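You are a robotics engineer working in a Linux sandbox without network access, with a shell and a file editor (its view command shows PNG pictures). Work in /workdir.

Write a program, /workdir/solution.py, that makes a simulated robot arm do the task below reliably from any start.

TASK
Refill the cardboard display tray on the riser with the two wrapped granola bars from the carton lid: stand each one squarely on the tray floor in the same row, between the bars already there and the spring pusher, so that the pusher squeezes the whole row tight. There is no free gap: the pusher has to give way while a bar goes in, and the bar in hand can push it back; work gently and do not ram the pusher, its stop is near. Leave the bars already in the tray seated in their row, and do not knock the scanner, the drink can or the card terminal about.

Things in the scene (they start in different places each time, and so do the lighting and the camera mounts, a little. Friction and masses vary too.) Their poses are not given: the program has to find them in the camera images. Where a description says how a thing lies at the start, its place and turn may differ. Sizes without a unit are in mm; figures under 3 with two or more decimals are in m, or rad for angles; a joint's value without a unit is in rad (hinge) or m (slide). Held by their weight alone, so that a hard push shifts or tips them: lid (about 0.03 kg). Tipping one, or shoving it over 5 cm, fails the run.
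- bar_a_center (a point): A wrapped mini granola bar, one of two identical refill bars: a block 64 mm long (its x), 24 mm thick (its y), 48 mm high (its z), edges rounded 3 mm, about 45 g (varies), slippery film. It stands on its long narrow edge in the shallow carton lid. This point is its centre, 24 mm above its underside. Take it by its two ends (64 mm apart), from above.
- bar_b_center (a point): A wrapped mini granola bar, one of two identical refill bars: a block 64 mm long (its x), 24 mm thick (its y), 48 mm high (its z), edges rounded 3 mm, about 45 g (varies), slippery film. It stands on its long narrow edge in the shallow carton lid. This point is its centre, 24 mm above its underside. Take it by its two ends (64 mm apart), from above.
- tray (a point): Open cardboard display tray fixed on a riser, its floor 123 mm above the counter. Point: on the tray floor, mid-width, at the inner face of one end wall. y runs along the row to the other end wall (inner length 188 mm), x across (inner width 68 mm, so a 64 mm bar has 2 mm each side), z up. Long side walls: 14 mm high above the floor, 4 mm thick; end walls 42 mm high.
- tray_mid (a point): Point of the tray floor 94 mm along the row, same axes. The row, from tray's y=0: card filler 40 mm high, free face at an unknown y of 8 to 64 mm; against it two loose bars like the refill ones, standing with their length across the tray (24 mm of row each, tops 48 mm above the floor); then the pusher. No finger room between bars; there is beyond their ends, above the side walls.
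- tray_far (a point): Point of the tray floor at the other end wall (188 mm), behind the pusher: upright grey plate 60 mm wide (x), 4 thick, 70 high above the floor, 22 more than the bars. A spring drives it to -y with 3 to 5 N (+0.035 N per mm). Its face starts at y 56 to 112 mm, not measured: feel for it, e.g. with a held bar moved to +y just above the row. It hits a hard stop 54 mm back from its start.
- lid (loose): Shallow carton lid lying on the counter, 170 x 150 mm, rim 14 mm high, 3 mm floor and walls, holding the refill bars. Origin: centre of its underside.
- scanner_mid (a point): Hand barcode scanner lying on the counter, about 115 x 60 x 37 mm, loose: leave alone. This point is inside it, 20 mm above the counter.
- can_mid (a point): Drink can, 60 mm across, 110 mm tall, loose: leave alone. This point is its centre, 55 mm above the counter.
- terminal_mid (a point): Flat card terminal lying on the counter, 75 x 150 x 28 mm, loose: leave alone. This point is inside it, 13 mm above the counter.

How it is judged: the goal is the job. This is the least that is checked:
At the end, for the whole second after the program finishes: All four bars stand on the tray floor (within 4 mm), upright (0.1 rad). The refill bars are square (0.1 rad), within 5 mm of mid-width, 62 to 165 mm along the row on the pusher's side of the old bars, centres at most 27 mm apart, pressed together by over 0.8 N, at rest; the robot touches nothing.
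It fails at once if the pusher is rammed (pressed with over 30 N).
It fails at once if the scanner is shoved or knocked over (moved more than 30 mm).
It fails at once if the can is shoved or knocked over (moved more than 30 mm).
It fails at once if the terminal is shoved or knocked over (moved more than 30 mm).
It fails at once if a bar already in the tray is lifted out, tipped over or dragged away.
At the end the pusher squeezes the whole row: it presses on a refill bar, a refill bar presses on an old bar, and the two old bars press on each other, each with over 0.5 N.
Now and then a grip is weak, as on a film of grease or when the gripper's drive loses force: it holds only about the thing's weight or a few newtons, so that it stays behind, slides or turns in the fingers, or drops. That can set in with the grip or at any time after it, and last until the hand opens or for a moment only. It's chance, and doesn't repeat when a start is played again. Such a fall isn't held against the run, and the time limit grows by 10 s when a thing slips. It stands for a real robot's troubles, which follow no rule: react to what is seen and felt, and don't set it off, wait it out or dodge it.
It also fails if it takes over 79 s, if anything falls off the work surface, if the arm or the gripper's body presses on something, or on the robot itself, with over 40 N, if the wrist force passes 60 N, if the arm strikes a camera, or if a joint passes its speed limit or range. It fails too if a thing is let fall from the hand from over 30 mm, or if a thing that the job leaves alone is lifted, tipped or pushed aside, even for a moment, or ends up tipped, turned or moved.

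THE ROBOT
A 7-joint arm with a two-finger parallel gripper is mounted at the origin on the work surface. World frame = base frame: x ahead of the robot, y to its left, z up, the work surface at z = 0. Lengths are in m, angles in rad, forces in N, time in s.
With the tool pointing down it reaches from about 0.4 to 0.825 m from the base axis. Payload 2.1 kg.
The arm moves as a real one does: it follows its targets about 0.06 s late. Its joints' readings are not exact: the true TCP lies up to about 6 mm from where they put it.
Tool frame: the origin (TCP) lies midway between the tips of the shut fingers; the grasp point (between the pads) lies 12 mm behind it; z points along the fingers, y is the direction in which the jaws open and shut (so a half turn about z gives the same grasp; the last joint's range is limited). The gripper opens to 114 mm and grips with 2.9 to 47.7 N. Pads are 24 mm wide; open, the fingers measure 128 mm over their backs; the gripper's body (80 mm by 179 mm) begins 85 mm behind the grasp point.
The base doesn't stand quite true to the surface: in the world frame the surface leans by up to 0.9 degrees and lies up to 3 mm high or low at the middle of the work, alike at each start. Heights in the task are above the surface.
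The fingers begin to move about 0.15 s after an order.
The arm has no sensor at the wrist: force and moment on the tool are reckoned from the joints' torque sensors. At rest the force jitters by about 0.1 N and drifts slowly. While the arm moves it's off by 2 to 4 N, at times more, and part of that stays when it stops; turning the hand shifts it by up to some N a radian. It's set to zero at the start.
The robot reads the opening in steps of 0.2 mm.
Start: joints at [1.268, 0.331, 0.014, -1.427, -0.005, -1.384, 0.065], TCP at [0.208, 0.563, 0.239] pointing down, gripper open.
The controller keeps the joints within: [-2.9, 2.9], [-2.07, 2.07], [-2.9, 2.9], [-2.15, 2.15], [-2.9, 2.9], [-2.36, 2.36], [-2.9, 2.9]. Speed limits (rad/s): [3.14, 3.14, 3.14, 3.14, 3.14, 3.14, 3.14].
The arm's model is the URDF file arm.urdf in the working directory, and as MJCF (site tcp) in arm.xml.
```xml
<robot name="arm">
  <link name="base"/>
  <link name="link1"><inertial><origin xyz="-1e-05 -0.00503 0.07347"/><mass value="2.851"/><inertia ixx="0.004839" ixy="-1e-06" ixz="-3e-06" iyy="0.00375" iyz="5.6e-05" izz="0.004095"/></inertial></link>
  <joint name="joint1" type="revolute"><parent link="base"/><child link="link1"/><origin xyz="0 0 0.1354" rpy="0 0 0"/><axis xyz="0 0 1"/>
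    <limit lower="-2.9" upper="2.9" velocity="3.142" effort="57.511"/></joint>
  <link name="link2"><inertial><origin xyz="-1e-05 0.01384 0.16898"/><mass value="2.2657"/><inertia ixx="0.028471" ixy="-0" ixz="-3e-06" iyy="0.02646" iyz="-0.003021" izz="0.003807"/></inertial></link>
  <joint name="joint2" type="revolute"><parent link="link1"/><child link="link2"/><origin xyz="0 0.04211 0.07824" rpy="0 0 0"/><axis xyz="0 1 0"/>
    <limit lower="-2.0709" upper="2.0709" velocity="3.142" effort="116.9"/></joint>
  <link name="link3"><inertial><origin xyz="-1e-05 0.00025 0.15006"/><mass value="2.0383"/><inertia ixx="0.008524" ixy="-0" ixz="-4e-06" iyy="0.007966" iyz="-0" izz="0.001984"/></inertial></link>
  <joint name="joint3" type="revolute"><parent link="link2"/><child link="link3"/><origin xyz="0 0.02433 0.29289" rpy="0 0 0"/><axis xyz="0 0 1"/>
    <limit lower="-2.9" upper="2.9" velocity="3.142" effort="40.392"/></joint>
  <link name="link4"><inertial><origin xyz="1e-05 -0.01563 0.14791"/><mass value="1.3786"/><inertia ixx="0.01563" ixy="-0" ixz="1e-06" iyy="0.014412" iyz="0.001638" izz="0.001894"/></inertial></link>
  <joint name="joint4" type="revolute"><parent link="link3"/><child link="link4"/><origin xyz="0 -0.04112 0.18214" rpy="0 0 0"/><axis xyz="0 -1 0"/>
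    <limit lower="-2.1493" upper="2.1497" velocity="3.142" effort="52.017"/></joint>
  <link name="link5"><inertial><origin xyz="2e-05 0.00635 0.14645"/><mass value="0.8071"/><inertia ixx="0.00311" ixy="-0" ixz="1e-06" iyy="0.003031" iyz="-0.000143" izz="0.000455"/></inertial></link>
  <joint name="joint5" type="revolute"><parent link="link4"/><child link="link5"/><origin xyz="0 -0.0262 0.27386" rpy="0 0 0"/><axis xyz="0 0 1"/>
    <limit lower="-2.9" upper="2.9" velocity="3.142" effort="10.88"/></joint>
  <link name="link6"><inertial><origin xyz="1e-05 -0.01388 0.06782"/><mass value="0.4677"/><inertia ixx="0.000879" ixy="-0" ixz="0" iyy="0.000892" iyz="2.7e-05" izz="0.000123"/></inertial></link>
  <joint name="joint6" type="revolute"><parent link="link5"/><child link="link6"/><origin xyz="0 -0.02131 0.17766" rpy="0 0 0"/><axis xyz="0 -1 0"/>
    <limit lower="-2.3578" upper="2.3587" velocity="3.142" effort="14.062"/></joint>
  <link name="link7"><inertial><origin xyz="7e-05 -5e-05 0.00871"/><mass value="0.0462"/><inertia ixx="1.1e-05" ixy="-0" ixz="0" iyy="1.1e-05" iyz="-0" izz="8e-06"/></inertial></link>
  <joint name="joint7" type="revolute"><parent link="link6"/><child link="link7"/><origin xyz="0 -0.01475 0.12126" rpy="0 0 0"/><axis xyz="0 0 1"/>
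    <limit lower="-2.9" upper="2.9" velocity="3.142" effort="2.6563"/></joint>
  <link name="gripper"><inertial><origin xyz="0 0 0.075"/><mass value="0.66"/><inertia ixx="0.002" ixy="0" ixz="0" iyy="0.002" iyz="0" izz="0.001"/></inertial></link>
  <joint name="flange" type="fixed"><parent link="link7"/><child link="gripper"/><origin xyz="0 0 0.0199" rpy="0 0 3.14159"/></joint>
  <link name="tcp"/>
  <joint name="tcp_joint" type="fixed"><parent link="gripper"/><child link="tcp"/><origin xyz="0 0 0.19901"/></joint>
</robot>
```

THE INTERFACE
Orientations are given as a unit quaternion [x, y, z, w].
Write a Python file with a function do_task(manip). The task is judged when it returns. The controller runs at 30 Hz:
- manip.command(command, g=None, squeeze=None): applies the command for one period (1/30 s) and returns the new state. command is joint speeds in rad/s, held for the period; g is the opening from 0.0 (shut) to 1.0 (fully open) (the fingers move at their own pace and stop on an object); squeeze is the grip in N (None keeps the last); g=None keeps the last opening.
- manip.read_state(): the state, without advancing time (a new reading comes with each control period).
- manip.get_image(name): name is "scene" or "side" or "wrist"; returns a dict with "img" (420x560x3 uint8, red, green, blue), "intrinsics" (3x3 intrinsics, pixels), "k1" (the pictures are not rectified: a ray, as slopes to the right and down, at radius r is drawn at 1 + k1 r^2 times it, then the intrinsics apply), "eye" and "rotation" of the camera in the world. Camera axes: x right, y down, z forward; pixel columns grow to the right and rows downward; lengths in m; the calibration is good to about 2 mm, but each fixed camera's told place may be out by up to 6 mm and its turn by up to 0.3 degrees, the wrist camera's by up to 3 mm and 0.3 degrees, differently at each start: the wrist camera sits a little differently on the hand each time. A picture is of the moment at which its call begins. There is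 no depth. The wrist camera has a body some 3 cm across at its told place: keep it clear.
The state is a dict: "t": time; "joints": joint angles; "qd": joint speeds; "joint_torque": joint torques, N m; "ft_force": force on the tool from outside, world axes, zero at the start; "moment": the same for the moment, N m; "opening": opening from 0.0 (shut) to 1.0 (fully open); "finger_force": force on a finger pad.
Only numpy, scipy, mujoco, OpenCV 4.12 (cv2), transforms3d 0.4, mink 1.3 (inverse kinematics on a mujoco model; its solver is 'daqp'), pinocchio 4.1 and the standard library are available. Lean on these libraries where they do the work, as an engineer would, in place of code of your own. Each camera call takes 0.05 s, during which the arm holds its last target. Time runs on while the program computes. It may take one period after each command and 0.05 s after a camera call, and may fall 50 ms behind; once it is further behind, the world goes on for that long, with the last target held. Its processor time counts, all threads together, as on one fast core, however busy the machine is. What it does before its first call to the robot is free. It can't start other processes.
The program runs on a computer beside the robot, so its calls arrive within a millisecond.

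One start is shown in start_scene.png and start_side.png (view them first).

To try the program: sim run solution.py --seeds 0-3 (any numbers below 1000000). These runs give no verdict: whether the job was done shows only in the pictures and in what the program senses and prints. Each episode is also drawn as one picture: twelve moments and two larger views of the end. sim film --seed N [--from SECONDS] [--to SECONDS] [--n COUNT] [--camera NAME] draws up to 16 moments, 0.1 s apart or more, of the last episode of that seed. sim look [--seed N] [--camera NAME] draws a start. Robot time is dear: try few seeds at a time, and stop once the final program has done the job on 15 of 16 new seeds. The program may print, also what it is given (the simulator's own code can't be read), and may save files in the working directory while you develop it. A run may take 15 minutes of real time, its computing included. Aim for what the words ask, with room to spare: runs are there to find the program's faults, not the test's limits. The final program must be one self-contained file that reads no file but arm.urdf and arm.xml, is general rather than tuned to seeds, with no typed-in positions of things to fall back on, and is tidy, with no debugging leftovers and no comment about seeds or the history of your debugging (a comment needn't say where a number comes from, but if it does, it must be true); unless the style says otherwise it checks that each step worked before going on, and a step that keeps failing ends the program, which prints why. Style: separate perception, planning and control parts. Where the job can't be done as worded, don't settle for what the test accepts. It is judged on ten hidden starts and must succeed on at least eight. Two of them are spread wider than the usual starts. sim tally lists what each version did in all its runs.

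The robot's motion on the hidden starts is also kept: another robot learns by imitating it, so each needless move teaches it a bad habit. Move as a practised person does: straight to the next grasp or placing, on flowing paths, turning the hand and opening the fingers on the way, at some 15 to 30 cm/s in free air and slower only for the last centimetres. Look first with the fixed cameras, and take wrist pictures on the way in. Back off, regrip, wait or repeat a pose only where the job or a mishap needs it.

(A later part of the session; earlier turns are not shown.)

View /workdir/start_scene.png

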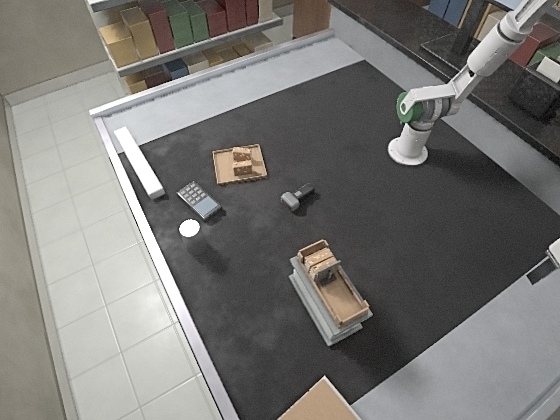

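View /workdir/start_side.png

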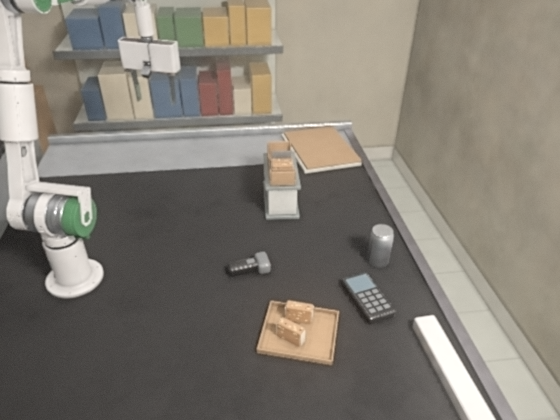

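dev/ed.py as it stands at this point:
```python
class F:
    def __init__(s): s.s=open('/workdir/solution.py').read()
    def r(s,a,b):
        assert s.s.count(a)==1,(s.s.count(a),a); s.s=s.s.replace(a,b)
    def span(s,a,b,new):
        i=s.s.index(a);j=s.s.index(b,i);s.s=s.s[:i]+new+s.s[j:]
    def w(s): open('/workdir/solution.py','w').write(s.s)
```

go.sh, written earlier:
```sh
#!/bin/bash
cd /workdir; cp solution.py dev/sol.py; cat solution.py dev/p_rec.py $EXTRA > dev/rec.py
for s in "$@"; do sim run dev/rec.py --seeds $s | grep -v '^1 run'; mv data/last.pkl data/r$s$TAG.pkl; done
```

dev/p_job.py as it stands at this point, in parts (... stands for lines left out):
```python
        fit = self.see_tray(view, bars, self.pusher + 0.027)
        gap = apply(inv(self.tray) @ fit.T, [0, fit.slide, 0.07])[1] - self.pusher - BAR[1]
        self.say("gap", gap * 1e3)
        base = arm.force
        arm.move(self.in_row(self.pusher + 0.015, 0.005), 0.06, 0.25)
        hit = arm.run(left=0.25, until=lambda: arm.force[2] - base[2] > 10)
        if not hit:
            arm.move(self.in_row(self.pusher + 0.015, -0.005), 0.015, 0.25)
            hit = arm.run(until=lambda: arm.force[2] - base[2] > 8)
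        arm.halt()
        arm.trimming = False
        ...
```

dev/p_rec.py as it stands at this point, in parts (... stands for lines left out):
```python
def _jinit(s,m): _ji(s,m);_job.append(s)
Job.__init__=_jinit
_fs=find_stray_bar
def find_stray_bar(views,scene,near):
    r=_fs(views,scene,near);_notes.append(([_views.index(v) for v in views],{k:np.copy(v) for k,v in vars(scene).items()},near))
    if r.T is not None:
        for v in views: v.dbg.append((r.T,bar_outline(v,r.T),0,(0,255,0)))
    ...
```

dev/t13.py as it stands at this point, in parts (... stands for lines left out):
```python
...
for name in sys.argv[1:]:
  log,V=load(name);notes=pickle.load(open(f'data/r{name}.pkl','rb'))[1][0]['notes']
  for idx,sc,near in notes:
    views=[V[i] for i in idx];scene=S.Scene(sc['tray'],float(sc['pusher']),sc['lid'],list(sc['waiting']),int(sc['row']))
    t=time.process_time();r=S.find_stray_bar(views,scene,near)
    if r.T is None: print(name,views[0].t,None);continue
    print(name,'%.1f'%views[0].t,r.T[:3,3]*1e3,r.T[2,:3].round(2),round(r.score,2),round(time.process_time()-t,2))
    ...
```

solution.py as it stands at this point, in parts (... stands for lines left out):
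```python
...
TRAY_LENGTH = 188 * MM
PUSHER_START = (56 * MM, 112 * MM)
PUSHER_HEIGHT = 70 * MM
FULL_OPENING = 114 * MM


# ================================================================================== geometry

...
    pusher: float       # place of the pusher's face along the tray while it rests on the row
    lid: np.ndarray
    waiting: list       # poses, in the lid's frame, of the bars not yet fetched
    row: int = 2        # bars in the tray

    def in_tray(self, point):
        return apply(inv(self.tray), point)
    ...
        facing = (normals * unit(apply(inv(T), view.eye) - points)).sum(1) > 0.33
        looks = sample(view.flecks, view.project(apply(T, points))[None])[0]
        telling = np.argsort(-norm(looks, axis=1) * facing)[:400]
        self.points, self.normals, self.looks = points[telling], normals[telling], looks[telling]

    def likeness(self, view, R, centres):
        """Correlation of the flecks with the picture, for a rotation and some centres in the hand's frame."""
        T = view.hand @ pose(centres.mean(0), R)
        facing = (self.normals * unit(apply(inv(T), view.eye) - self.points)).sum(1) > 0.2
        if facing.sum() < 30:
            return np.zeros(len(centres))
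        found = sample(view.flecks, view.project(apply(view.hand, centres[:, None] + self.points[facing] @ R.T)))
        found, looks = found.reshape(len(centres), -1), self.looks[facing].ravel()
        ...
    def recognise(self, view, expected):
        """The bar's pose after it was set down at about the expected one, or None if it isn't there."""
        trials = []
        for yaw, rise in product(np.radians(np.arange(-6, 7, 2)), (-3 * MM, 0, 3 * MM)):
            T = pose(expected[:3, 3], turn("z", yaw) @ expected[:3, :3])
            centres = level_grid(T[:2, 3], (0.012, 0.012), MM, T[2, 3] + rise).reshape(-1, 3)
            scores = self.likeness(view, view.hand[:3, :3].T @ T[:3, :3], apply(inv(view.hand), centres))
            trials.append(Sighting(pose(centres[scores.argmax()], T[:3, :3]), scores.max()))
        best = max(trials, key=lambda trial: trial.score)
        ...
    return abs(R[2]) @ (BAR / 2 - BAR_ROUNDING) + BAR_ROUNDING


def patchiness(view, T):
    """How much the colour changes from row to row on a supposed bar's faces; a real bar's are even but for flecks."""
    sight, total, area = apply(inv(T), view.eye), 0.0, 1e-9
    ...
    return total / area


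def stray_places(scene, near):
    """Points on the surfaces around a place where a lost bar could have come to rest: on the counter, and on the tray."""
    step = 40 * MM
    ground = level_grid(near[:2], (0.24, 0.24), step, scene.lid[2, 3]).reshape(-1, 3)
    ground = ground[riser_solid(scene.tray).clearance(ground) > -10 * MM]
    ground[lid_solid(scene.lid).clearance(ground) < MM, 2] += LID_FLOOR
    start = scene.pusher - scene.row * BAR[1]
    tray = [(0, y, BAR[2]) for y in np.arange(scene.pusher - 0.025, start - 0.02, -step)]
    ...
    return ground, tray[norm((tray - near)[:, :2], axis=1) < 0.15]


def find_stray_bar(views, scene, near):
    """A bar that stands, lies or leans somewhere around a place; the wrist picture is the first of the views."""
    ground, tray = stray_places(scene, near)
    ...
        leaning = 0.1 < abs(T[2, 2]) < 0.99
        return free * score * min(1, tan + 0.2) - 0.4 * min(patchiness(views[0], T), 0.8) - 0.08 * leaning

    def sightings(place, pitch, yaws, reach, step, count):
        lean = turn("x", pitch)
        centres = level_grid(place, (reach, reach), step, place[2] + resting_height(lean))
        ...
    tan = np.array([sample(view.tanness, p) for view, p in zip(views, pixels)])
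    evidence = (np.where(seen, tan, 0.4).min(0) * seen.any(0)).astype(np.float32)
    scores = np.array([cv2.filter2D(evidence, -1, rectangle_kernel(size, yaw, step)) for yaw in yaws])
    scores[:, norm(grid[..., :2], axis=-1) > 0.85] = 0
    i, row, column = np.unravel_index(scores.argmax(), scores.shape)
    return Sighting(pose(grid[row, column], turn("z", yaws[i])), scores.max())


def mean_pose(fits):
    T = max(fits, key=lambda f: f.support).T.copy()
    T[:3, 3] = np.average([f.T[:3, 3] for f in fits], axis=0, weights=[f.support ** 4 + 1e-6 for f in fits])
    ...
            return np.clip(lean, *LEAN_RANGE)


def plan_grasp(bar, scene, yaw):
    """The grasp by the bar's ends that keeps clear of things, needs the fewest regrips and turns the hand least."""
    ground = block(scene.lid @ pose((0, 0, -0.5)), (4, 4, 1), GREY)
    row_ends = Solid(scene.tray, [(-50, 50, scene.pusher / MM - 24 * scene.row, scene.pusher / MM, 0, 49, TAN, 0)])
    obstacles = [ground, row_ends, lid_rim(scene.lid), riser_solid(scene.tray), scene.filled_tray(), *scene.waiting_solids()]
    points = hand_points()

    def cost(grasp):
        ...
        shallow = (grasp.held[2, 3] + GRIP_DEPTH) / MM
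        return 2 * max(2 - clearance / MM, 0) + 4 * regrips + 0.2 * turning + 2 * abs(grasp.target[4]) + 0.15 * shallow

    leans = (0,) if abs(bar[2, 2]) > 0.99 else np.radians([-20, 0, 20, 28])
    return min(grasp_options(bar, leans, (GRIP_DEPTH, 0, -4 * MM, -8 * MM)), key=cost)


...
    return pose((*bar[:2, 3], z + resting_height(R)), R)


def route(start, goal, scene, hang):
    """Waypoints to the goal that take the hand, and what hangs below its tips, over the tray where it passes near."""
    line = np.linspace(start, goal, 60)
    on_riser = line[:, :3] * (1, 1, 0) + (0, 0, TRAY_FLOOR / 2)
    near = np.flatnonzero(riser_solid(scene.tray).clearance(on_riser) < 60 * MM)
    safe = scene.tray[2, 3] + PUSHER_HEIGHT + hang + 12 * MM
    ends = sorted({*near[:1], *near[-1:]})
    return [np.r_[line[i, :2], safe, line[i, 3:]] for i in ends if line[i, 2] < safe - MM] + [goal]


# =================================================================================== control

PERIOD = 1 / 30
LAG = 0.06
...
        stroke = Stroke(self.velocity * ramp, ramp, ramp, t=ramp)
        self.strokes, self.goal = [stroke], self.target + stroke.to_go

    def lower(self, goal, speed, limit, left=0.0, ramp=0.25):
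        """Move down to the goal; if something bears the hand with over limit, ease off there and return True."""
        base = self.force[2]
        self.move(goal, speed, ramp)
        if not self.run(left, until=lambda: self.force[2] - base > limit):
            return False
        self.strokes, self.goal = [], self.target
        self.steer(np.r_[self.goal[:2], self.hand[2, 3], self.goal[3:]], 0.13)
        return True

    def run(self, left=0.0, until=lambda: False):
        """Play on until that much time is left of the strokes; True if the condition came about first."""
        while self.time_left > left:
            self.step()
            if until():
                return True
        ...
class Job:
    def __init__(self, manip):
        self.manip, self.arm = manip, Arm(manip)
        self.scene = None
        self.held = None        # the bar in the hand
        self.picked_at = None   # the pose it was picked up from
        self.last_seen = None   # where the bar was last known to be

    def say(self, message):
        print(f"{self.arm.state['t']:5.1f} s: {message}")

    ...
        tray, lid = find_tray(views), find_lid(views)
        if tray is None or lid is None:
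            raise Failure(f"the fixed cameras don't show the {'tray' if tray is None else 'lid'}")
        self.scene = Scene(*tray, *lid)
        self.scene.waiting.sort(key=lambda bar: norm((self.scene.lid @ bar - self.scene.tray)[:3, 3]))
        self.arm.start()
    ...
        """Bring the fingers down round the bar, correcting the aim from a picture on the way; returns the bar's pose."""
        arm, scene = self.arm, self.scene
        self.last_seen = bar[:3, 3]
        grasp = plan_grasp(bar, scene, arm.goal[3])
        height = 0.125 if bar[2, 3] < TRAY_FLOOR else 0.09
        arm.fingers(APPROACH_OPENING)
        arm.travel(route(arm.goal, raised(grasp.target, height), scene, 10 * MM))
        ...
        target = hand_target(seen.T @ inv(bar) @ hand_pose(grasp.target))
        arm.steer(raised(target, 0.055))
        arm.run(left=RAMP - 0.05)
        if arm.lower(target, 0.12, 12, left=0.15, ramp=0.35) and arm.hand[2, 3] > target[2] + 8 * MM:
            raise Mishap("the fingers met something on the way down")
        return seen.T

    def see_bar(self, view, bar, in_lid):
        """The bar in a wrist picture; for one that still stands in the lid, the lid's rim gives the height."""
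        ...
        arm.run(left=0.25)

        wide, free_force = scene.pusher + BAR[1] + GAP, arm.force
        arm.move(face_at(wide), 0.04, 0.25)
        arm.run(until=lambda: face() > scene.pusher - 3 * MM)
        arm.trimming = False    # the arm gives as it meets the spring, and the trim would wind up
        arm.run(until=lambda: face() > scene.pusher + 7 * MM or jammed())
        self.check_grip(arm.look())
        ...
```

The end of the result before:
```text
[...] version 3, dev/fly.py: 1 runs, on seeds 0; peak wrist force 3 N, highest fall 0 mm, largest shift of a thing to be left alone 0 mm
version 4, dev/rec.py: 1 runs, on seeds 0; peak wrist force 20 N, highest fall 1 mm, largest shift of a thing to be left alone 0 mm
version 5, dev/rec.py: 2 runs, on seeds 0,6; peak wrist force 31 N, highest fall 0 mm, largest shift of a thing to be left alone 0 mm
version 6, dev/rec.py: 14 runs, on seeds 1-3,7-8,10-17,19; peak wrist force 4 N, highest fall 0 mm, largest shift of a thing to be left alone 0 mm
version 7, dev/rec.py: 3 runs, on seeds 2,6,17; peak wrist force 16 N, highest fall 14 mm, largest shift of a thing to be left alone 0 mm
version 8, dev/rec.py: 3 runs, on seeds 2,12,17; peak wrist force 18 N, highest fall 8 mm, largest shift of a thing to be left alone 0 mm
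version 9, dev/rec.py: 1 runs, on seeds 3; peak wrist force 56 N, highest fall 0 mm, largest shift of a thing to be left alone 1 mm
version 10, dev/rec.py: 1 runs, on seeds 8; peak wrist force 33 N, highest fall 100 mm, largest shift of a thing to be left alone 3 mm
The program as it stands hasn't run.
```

```bash
cd /workdir && sed -n 815,858p solution.py; echo ......; sed -n 1195,1361p solution.py
```

View /workdir/start_scene.png

```text

class Stroke:
    """A straight move at even speed with cosine ramps. Strokes add up, so overlapping ones round their corner."""

    def __init__(self, delta, cruise, ramp, t=0.0):
        self.delta, self.cruise, self.ramp, self.t = delta, max(cruise, 1e-3), ramp, t

    def _run_up(self, t):
        u = np.clip(t / self.ramp, 0, 1)
        return self.ramp * (u / 2 - np.sin(np.pi * u) / (2 * np.pi)) + max(t - self.ramp, 0)

    @property
    def left(self):
        return self.cruise + self.ramp - self.t

    @property
    def to_go(self):
        return self.delta * (1 - (self._run_up(self.t) - self._run_up(self.t - self.cruise)) / self.cruise)


class Arm:
    """Plays strokes through inverse kinematics, works the gripper and takes the wrist pictures."""

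    def __init__(self, manip):
        self.manip = manip
        model = mujoco.MjModel.from_xml_path("arm.xml")
        self.config, self.measured = mink.Configuration(model), mink.Configuration(model)
        self.reach = mink.FrameTask("tcp", "site", position_cost=1.0, orientation_cost=0.3)
        self.posture = mink.PostureTask(model, cost=[0, 0, 2e-3, 0, 0, 0, 0], gain=0.02)
        self.posture.set_target(np.zeros(7))
        self.limits = [mink.ConfigurationLimit(model, min_distance_from_limits=0.05)]
        self.strokes, self.forces, self.history = [], deque(maxlen=3), deque(maxlen=12)
        self.opening_order, self.squeeze = 1.0, None
        self.trim, self.trimming = np.zeros(7), True
        self.velocity = np.zeros(5)
        self.watch = None       # called after every period; may raise

    def start(self):
        """Take over from where the arm stands, and calibrate the wrist camera."""
        self.state = self.manip.command(np.zeros(7))
        self.config.update(self.state["joints"])
        self.forces.append(self.state["ft_force"])
        self.history.append(np.r_[self.state["t"], self.config.q])
        self.target = self.goal = hand_target(self.hand)
......
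            if fit.support < 0.35 or abs(pusher - face()) > 5 * MM:
                raise Mishap("the pusher isn't following the bar")
            offset += pusher - face()
            arm.steer(face_at(wide), 0.2)
            if abs(pusher - wide) < 2.2 * MM:
                return
        raise Mishap("the gap won't come right")

    def lower_into_gap(self):
        """Lower the bar until the tray floor is felt, and lean it against the row."""
        arm, scene = self.arm, self.scene
        above_floor = raised(arm.goal, 4 * MM - BAR[2] - ROW_CLEARANCE)
        touched = arm.lower(above_floor, 0.06, 9, left=0.25) or arm.lower(raised(above_floor, -9 * MM), 0.018, 5)
        if not touched or abs(self.bar_in_tray()[2] - BAR[2] / 2) > 3.5 * MM:
            raise Mishap("the bar didn't reach the tray floor")
        arm.trimming = False
        arm.steer(shifted(arm.goal, -(GAP + 4 * MM) * scene.tray[:3, 1]), 0.25)
        arm.wait(0.1)

    def leave_row(self):
        """Let go, rise, and see that the pusher now rests one bar further back."""
        arm, scene = self.arm, self.scene
        self.release()
        arm.move(np.r_[arm.goal[:2], scene.tray[2, 3] + PUSHER_HEIGHT + 25 * MM, arm.goal[3:]], 0.2)
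        arm.trimming = True
        arm.run(left=0.3)
        fit = fit_tray(arm.look(), scene.tray, scene.pusher + BAR[1], scene.row + 1)
        if fit.support < 0.4 or abs(fit.slide - scene.pusher - BAR[1]) > 3.5 * MM:
            raise Mishap("the row doesn't look right")
        scene.pusher, scene.row = scene.pusher + BAR[1], scene.row + 1

    # ---- after a mishap

    def let_go(self):
        """Stop and free the hand. A bar still in it is set down, in the best case so that the fingers can
        take it afresh at once: then its pose is returned."""
        arm, scene = self.arm, self.scene
        arm.watch = None
        arm.brake(0.1 + norm(arm.velocity[:3]))
        arm.run()
        held, surface = self.held, None
        if self.holding():
            _, y, z = self.bar_in_tray()
            if self.just_lifted() and abs(upright_lean(held.pose)) < 0.1:
                surface = self.set_down(self.picked_at[:3, 3] - (0, 0, BAR[2] / 2), arm.goal[3])
            elif z > BAR[2] * 1.5 - 15 * MM or y < 0:
                self.back_off()
                surface = self.set_down(apply(scene.tray, (0, scene.pusher - BAR[1] - 4 * MM, BAR[2])), heading(scene.tray[:3, 1]))
        if surface is not None:
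            bar = settled(arm.hand @ held.pose, surface)
            self.last_seen = bar[:3, 3]
        self.release()
        arm.trimming = True
        if surface is None or bar[2, 2] < 0.9:
            return None
        arm.move(plan_grasp(bar, scene, arm.goal[3]).target, 0.1, 0.3)
        arm.run()
        bar = held.recognise(arm.look(), bar)
        if bar is not None:
            arm.steer(plan_grasp(bar, scene, arm.goal[3]).target, 0.2)
            arm.run(left=0.1)
        return bar

    def back_off(self):
        """Let the pusher come gently back to the row, and lift the bar clear."""
        arm, scene = self.arm, self.scene
        if self.bar_in_tray()[1] > scene.pusher - BAR[1]:
            clear = row_target(scene, self.held.pose, scene.pusher - BAR[1], BAR[2] + ROW_CLEARANCE)
            if clear[2] > arm.goal[2] + 2 * MM:
                arm.move(np.r_[arm.goal[:2], clear[2:]], 0.05, 0.2)
                arm.run(left=0.05)
            arm.move(np.r_[clear[:2], arm.goal[2:]], 0.05, 0.25)
            arm.run(left=0.2)
        arm.trimming = True
        arm.move(np.r_[arm.goal[:2], max(arm.goal[2], scene.tray[2, 3] + 0.095), arm.goal[3:]], 0.1, 0.25)
        arm.run()

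    def set_down(self, spot, yaw):
        """Stand the held bar on a spot, leaning the hand as the bar has turned in it; the spot's height, or None if it fell."""
        arm = self.arm
        view = arm.look()
        if self.holding() and self.held.has_moved(view):
            self.held.follow(view)
        target = holding_target(self.held.pose, spot, yaw, setting_lean(self.held.pose))
        aside = norm((target - arm.goal)[:2]) > 0.02 or abs(target[4] - arm.goal[4]) > 0.2
        if aside and self.holding():
            arm.move(raised(target, 0.03), 0.15)
            arm.run(left=0.15, until=lambda: not self.holding())
        if self.holding() and not arm.lower(raised(target, 6 * MM), 0.1, 9, left=0.15):
            arm.lower(raised(target, -6 * MM), 0.02, 4)
        return spot[2] if self.holding() else None

    def overlook(self):
        """Rise to where the wrist camera overlooks the place of the mishap."""
        arm, scene = self.arm, self.scene
        over_tray = riser_solid(scene.tray).clearance(np.r_[arm.goal[:2], TRAY_FLOOR / 2]) < 0.06
        height = scene.tray[2, 3] + 0.135 if over_tray else 0.15
        arm.brake(0.2)
        arm.move(np.r_[arm.goal[:2], max(height, arm.goal[2]), arm.goal[3], 0], 0.2)
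        arm.run(left=RAMP)
        arm.fingers(FULL_OPENING)
        arm.run()
        arm.wait(0.1)

    def bar_in_gap(self):
        """Whether the pusher stands one bar further back than the row alone would hold it."""
        scene = self.scene
        if norm(scene.in_tray(self.last_seen)[:2] - (0, scene.pusher)) > 0.05:
            return False
        places = scene.pusher + np.arange(-3, 55, 3) * MM
        advance = places[pusher_agreement(self.arm.look(), scene.tray, places, scene.row).argmax()] - scene.pusher
        return abs(advance - BAR[1]) < 10 * MM

    def press_home(self):
        """Press a bar that sticks in the gap down to the floor with the shut fingers."""
        arm, scene = self.arm, self.scene
        self.say("pressing the bar home")
        yaw = hand_target(scene.tray @ pose(rotation=turn("z", np.pi / 2) @ POINT_DOWN))[3]

        def tips_at(z):
            return np.r_[apply(scene.tray, (0, scene.pusher + BAR[1] / 2 - 5 * MM, z)), yaw, 0]

        arm.fingers(0.0, GRIP_FORCE / 2)
        arm.move(tips_at(0.11), 0.15)
        arm.run()
        arm.wait(1.2, until=lambda: arm.opening < 20 * MM)
        arm.lower(tips_at(BAR[2] - 6 * MM), 0.04, 14)
        top = scene.in_tray(arm.hand[:3, 3])[2]
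        arm.move(tips_at(PUSHER_HEIGHT + 30 * MM), 0.2)
        arm.run(left=RAMP)
        arm.fingers(APPROACH_OPENING)
        if top > BAR[2] + 3.5 * MM:
            arm.run()
            raise Failure("the bar is stuck in the gap above the tray floor")
        scene.pusher, scene.row = scene.pusher + BAR[1], scene.row + 1

    def find_bar(self):
        """Find the lost bar with all three cameras, moving the wrist camera over it if need be."""
        arm, scene = self.arm, self.scene
        near = self.last_seen
        for _ in range(3):
            views = self.fixed_views()
            landmark = min((scene.filled_tray(), lid_solid(scene.lid)), key=lambda solid: solid.clearance(near))
            for view in views:
                fit = fit_level(view, landmark)
                if fit.support > 0.4:
                    view.T[:3, 3] += (landmark.T - fit.T)[:3, 3]
            wrist = arm.look()
            found = find_stray_bar([wrist, *views], scene, near)
            if found.T is None:
                break
            near = found.T[:3, 3]
            in_sight = wrist.inside(wrist.project(near), 40) and np.isinf(cast(wrist.gripper, wrist.eye, near[None])[0][0])
            self.say(f"found {found.T[:3, 3]} {found.T[2, :3]} {found.score:.2f} {in_sight}")
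            if found.score > 0.35 and in_sight:
                return found.T if abs(found.T[2, 2]) > 0.5 else top_up([wrist, *views], found.T)
            arm.travel(route(arm.goal, np.r_[near[:2], near[2] + 0.13, arm.goal[3], 0], scene, 10 * MM))
            arm.run()
        raise Failure("the lost bar can't be found")


def do_task(manip):
    job = Job(manip)
    try:
        job.run()
    except Failure as failure:
        print(f"Stopped: {failure}")
```

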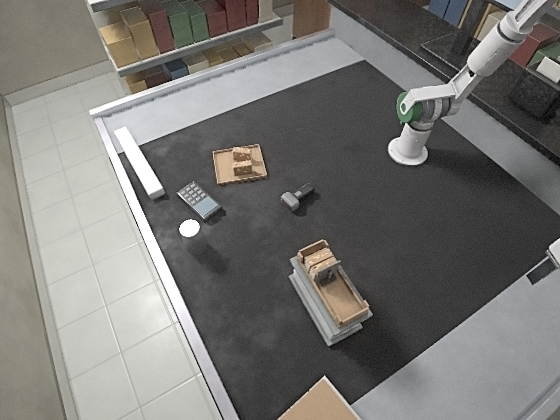

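```bash
cd /workdir && cp solution.py dev/v10.py && cat > dev/e1.py <<'EOF'
import sys;sys.path.insert(0,'dev')
from ed import F
f=F()
f.r('''FULL_OPENING = 114 * MM
''','''CAN = np.array([60, 60, 110]) * MM
FULL_OPENING = 114 * MM
''')
f.r('''    row: int = 2        # bars in the tray
''','''    can: list           # the drink can as a solid, if it was seen
    row: int = 2        # bars in the tray
''')
# flecks: hidden parts
f.r('''    def likeness(self, view, R, centres):
        """Correlation of the flecks with the picture, for a rotation and some centres in the hand's frame."""
        T = view.hand @ pose(centres.mean(0), R)
        facing = (self.normals * unit(apply(inv(T), view.eye) - self.points)).sum(1) > 0.2
''','''    def likeness(self, view, R, centres):
        """Correlation of the flecks with the picture, for a rotation and some centres in the hand's frame."""
        T = view.hand @ pose(centres.mean(0), R)
        facing = (self.normals * unit(apply(inv(T), view.eye) - self.points)).sum(1) > 0.2
        facing &= apply(T, self.points)[:, 2] > self.hidden_below
''')
f.r('''        self.points, self.normals, self.looks = points[telling], normals[telling], looks[telling]
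''','''        self.points, self.normals, self.looks = points[telling], normals[telling], looks[telling]
        self.hidden_below = -np.inf     # height of what screens the bar from the camera
''')
f.r('''        for yaw, rise in product(np.radians(np.arange(-6, 7, 2)), (-3 * MM, 0, 3 * MM)):
            T = pose(expected[:3, 3], turn("z", yaw) @ expected[:3, :3])
            centres = level_grid(T[:2, 3], (0.012, 0.012), MM, T[2, 3] + rise).reshape(-1, 3)
''','''        centres = level_grid(expected[:2, 3], (0.012, 0.012), 0.75 * MM, expected[2, 3]).reshape(-1, 3)
        for yaw in np.radians(np.arange(-6, 7, 2)):
            T = pose(expected[:3, 3], turn("z", yaw) @ expected[:3, :3])
''')
f.span('def patchiness','def stray_places','''def in_sight(view, points, screens):
    """Which points lie in the picture with none of the solids before them."""
    return view.inside(view.project(points)) & (cast(screens, view.eye, points)[0] > norm(points - view.eye, axis=1) - MM)


def patchiness(view, T, screens):
    """How much the colour changes from row to row on a supposed bar's faces; a real bar's are even but for flecks."""
    sight, total, area = apply(inv(T), view.eye), 0.0, 1e-9
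    for axis, sign in product((1, 2), (-1, 1)):
        facing = (sign * sight[axis] - BAR[axis] / 2) / norm(sight)
        if facing < 0.2:
            continue
        rows = apply(T, face_patch(axis, sign, 4 * MM, MM))
        rows = rows[in_sight(view, rows.mean(1) - (0, 0, 4 * MM), screens)]
        if len(rows):
            red, _, blue = np.median(np.log(sample(view.smooth, view.project(rows)) + 10), axis=1).T
            total += facing * len(rows) * (np.ptp(red) + np.ptp(red - blue))
            area += facing * len(rows)
    return total / area


def tan_at(views, points):
    """For each view, the tanness at a 2-d array of points; 0 outside the picture."""
    return np.array([sample(view.tanness, view.project(points)) * view.inside(view.project(points)) for view in views])


''')
f.r('''    ground = ground[riser_solid(scene.tray).clearance(ground) > -10 * MM]
''','''    reach = norm(ground[:, :2], axis=1)
    ground = ground[(riser_solid(scene.tray).clearance(ground) > -10 * MM) & (reach > REACH[0]) & (reach < REACH[1])]
''')
f.r('''FULL_OPENING = 114 * MM
''','''FULL_OPENING = 114 * MM
REACH = (0.36, 0.83)
''')
f.span('def find_stray_bar','    def sightings','''def find_stray_bar(views, first_views, scene, near):
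    """A bar that stands, lies or leans somewhere around a place.

    The wrist picture is the first of the views. Outside the lid, what was tan in the first views is no bar.
    """
    ground, tray = stray_places(scene, near)
    around = ground[:, None] + level_grid((0, 0), (0.02, 0.02), 0.01, 0.02).reshape(-1, 3)
    in_lid = lid_solid(scene.lid).clearance(around) < 10 * MM
    tan = np.sort(tan_at(views, around), axis=0)[-2] > 0.7
    was_tan = tan_at(first_views, around) > 0.5
    tan_now = tan_at(views[1:], around) > 0.7
    ground = ground[(tan & (in_lid | (tan_now & ~was_tan).any(0))).any(1)]
    maps = [EdgeMap(view, near, 0.35) for view in views]
    taken = [*scene.waiting_solids(8 * MM), scene.filled_tray(), *scene.can]
    screens = [*views[0].gripper, riser_solid(scene.tray), scene.filled_tray(), *scene.waiting_solids(), *scene.can]

    def plausibility(T, score):
        spots = apply(T, EdgeMap.FACE_SPOTS * BAR / 4)
        tan = np.median(tan_at(views, spots[None]).mean((1, 2)))
        free = all(solid.clearance(spots).min() > 0 for solid in taken)
        leaning = 0.1 < abs(T[2, 2]) < 0.99
        return free * score * min(1, tan + 0.2) - 0.4 * min(patchiness(views[0], T, screens), 0.8) - 0.08 * leaning

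''')
f.r('''def mean_pose(fits):''','''def find_can(views):
    """The drink can, by its top: an even, bright disc that both fixed cameras see at the can's height."""
    step = 5 * MM
    grid, local = level_grid((0.55, 0), (0.35, 0.55), step, CAN[2]), level_grid((0, 0), (0.045, 0.045), step, 0)
    radius, bearing = norm(local, axis=-1), np.arctan2(local[..., 1], local[..., 0])
    disc = radius < 24 * MM
    arcs = [(radius > 33 * MM) & (radius < 44 * MM) & (abs(wrap(bearing - k * np.pi / 4)) < 0.4) for k in range(8)]

    def mean_over(mask, image):
        return cv2.filter2D(image, -1, (mask / mask.sum()).astype(np.float32))

    scores = []
    for view in views:
        pixels = view.project(grid)
        bright = np.log(sample(view.smooth, pixels)[..., 2] + 15)
        inner = mean_over(disc, bright)
        unevenness = np.sqrt(np.maximum(mean_over(disc, bright ** 2) - inner ** 2, 0))
        contrast = np.sort([inner - mean_over(arc, bright) for arc in arcs], axis=0)[1:5].mean(0)
        score = (contrast - unevenness - mean_over(disc, sample(view.tanness, pixels))) * view.inside(pixels)
        scores.append(cv2.dilate(score, np.ones((3, 3))))
    scores = np.min(scores, axis=0)
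    top = grid[np.unravel_index(scores.argmax(), scores.shape)]
    return [block(pose(top / (1, 1, 2)), CAN + (0.01, 0.01, 0), GREY)] if scores.max() > 0.2 else []


def mean_pose(fits):''')
f.r('''    scores[:, norm(grid[..., :2], axis=-1) > 0.85] = 0''','''    scores[:, norm(grid[..., :2], axis=-1) > REACH[1] + 0.02] = 0''')
f.span('def plan_grasp','    points = hand_points()','''def plan_grasp(bar, scene, yaw, floor=0.0):
    """The grasp by the bar's ends that keeps clear of things and above the floor, needs the fewest regrips
    and turns the hand least."""
    ground = block(scene.lid @ pose((0, 0, floor - 0.5)), (4, 4, 1), GREY)
    row_ends = Solid(scene.tray, [(-50, 50, scene.pusher / MM - 24 * scene.row, scene.pusher / MM, 0, 49, TAN, 0)])
    obstacles = [ground, row_ends, lid_rim(scene.lid), riser_solid(scene.tray), scene.filled_tray(),
                 *scene.waiting_solids(), *scene.can]
''')
f.r('''    leans = (0,) if abs(bar[2, 2]) > 0.99 else np.radians([-20, 0, 20, 28])
''','''    leans = np.radians([0, -20, 20, 28])
''')
f.span('def route','\n\n# =====','''def route(start, goal, scene, hang):
    """Waypoints to the goal that take the hand, and what hangs below its tips, over the tray and the can
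    where it passes near them."""
    line = np.linspace(start, goal, 60)
    beneath = line[:, :3] * (1, 1, 0) + (0, 0, TRAY_FLOOR / 2)
    tall = [(riser_solid(scene.tray), scene.tray[2, 3] + PUSHER_HEIGHT), *((can, CAN[2]) for can in scene.can)]
    waypoints = []
    for solid, top in tall:
        near, safe = np.flatnonzero(solid.clearance(beneath) < 60 * MM), top + hang + 12 * MM
        waypoints += [(i, np.r_[line[i, :2], safe, line[i, 3:]]) for i in {*near[:1], *near[-1:]} if line[i, 2] < safe - MM]
    return [waypoint for _, waypoint in sorted(waypoints, key=lambda pair: pair[0])] + [goal]
''')
f.r('''        self.scene = None
''','''        self.scene = self.first_views = None
''')
f.r('''        self.last_seen = None   # where the bar was last known to be
''','''        self.last_seen = None   # where the bar was last known to be
        self.blocked = []       # heights above the counter at which the fingers met something beside the bar
''')
f.r('''        views = self.fixed_views()
        tray, lid =''','''        views = self.first_views = self.fixed_views()
        tray, lid =''')
f.r("Scene(*tray, *lid)","Scene(*tray, *lid, find_can(views))")
f.r('''        grasp = plan_grasp(bar, scene, arm.goal[3])
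        height''','''        grasp = plan_grasp(bar, scene, arm.goal[3], *self.blocked[-1:])
        height''')
f.r('''        if arm.lower(target, 0.12, 12, left=0.15, ramp=0.35) and arm.hand[2, 3] > target[2] + 8 * MM:
            raise Mishap("the fingers met something on the way down")
        return seen.T
''','''        speed, limit = (0.06, 8) if in_lid is None else (0.12, 12)
        if arm.lower(target, speed, limit, left=0.15, ramp=0.35) and arm.hand[2, 3] > target[2] + 8 * MM:
            self.blocked.append(arm.hand[2, 3] - scene.lid[2, 3])
            raise (Mishap if len(self.blocked) < 3 else Failure)("the fingers met something on the way down")
        self.blocked = []
        return seen.T
''')
f.r('''        arm.move(face_at(wide), 0.04, 0.25)
''','''        arm.move(face_at(wide), 0.04, 0.25)
        self.held.hidden_below = scene.tray[2, 3] + PUSHER_HEIGHT
''')
f.r('''        touched = arm.lower(above_floor, 0.06, 9, left=0.25) or arm.lower(raised(above_floor, -9 * MM), 0.018, 5)
        if not touched''','''        base = arm.force
        arm.move(above_floor, 0.06, 0.25)
        touched = arm.feel(base, 9, left=0.72)
        self.check_grip(arm.look())
        touched = touched or arm.feel(base, 9, left=0.25) or arm.lower(raised(above_floor, -9 * MM), 0.018, 5)
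        if not touched''')
f.span('    def lower(self','    def run(self, left','''    def lower(self, goal, speed, limit, left=0.0, ramp=0.25):
        """Move down to the goal, or until something bears the hand with over limit: then return True."""
        self.move(goal, speed, ramp)
        return self.feel(self.force, limit, left)

    def feel(self, base, limit, left):
        """Play on; if the upward force rises over base by limit, ease off there and return True."""
        if not self.run(left, until=lambda: self.force[2] - base[2] > limit):
            return False
        self.strokes, self.goal = [], self.target
        self.steer(np.r_[self.goal[:2], self.hand[2, 3], self.goal[3:]], 0.13)
        return True

''')
f.span('        held, surface = self.held, None','        if surface is not None:\n            bar','''        held, surface = self.held, None
        if self.holding():
            self.track_bar()
            if self.just_lifted() and abs(upright_lean(held.pose)) < 0.1:
                surface = self.set_down(self.picked_at[:3, 3] - (0, 0, BAR[2] / 2), arm.goal[3])
            elif self.foot_in_gap():
                self.lean_on_row()
            else:
                self.back_off()
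                surface = self.set_on_row()
''')
f.r('''        arm.trimming = False
        arm.steer(shifted(arm.goal, -(GAP + 4 * MM) * scene.tray[:3, 1]), 0.25)
        arm.wait(0.1)
''','''        self.lean_on_row()

    def lean_on_row(self):
        arm = self.arm
        arm.trimming = False
        arm.steer(shifted(arm.goal, -(GAP + 4 * MM) * self.scene.tray[:3, 1]), 0.25)
        arm.wait(0.1)
''')
f.r('''        """Lower the bar until the tray floor is felt, and lean it against the row."""
        arm, scene = self.arm, self.scene
''','''        """Lower the bar until the tray floor is felt, and lean it against the row."""
        arm = self.arm
''')
f.r('''    def back_off(self):''','''    def track_bar(self):
        """Take a picture, and find the held bar in it anew if it has moved in the fingers."""
        view = self.arm.look()
        if self.holding() and self.held.has_moved(view):
            self.held.follow(view)
        return view

    def foot_in_gap(self):
        """Whether the held bar is deep enough between row and pusher to stay there if it is let go."""
        _, y, z = self.bar_in_tray()
        in_line = abs(y - self.scene.pusher - BAR[1] / 2) < 10 * MM
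        return in_line and z < 1.5 * BAR[2] - 7 * MM and abs(upright_lean(self.held.pose)) < 0.3

    def back_off(self):''')
f.r('''        arm.trimming = True
        arm.move(np.r_[arm.goal[:2], max(arm.goal[2], scene''','''        arm.trimming, self.held.hidden_below = True, -np.inf
        arm.move(np.r_[arm.goal[:2], max(arm.goal[2], scene''')
f.span('    def set_down','        target = holding_target','''    def set_on_row(self):
        """Stand the held bar on top of the row, the nearest level place."""
        scene = self.scene
        view = self.track_bar()
        fit = self.see_tray(view, scene.pusher, rough=True)
        if fit.support > 0.45:
            fit = fit_tray(view, fit.T, fit.slide, scene.row, [block(view.hand @ self.held.pose, BAR, IGNORED)])
            scene.tray, scene.pusher = fit.T, fit.slide
        return self.set_down(apply(scene.tray, (0, scene.pusher - BAR[1] - 4 * MM, BAR[2])), heading(scene.tray[:3, 1]))

    def set_down(self, spot, yaw):
        """Stand the held bar on a spot, leaning the hand as the bar has turned in it; the spot's height, or None if it fell."""
        arm = self.arm
''')
f.r("arm.lower(raised(target, -6 * MM), 0.02, 4)","arm.lower(raised(target, -7 * MM), 0.02, 4)")
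f.r("find_stray_bar([wrist, *views], scene, near)","find_stray_bar([wrist, *views], self.first_views, scene, near)")
f.span("            in_sight = wrist.inside","                return found.T if abs","""            if found.score > 0.35 and wrist.inside(wrist.project(near), 40) and in_sight(wrist, near[None], wrist.gripper)[0]:
""")
f.w()
p=open('dev/p_rec.py').read()
p=p.replace("def find_stray_bar(views,scene,near):\n    r=_fs(views,scene,near);","def find_stray_bar(views,first,scene,near):\n    r=_fs(views,first,scene,near);print('%5.2f   stray'%_now(),None if r.T is None else (r.T[:3,3]*1e3,r.T[2,:3],round(r.score,2)));").replace("for k,v in vars(scene).items()}","for k,v in vars(scene).items() if k!='can'}")
open('dev/p_rec.py','w').write(p)
p=open('dev/t13.py').read()
p=p.replace("list(sc['waiting']),int","list(sc['waiting']),S.find_can(V[:2]),int").replace("views,scene,near)","views,V[:2],scene,near)")
open('dev/t13.py','w').write(p)
EOF
python dev/e1.py && dev/go.sh && python dev/t13.py 12 3i 8i
```

```text
12 19.9 [567.0304 232.9308 188.9331] [0. 0. 1.] 0.75 0.69
12 31.9 [565.7484 215.9308 177.0369] [0. 1. 0.] 0.93 0.67
12 38.9 [566.7484 231.9308 177.0369] [0. 1. 0.] 0.93 0.74
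12 45.4 [568.7484 233.9308 177.0369] [0. 1. 0.] 0.91 0.69
12 52.2 [565.7484 220.9308 177.0369] [0. 1. 0.] 0.91 0.7
12 61.2 [569.7496 230.8568 191.6745] [ 0.   -0.42  0.91] 0.82 0.8
3i 30.9 [568.2159 249.3389 190.9339] [ 0.   -0.42  0.91] 0.66 0.59
3i 34.1 None
8i 8.7 [702.6028 -58.5957   8.7293] [0. 1. 0.] 0.77 0.75
8i 10.7 [705.6028 -61.5957   8.7293] [0. 1. 0.] 0.88 0.9
8i 14.9 [704.6028 -61.5957   8.7293] [0. 1. 0.] 0.89 0.8
8i 19.0 [704.6028 -61.5957   8.7293] [0. 1. 0.] 0.87 0.79
8i 23.1 [704.6028 -62.5957   8.7293] [0. 1. 0.] 0.83 0.8
8i 27.2 [705.6028 -62.5957   8.7293] [0. 1. 0.] 0.87 0.8
8i 31.3 [704.6028 -62.5957   8.7293] [0. 1. 0.] 0.85 0.8
```

View /workdir/pics/a.png

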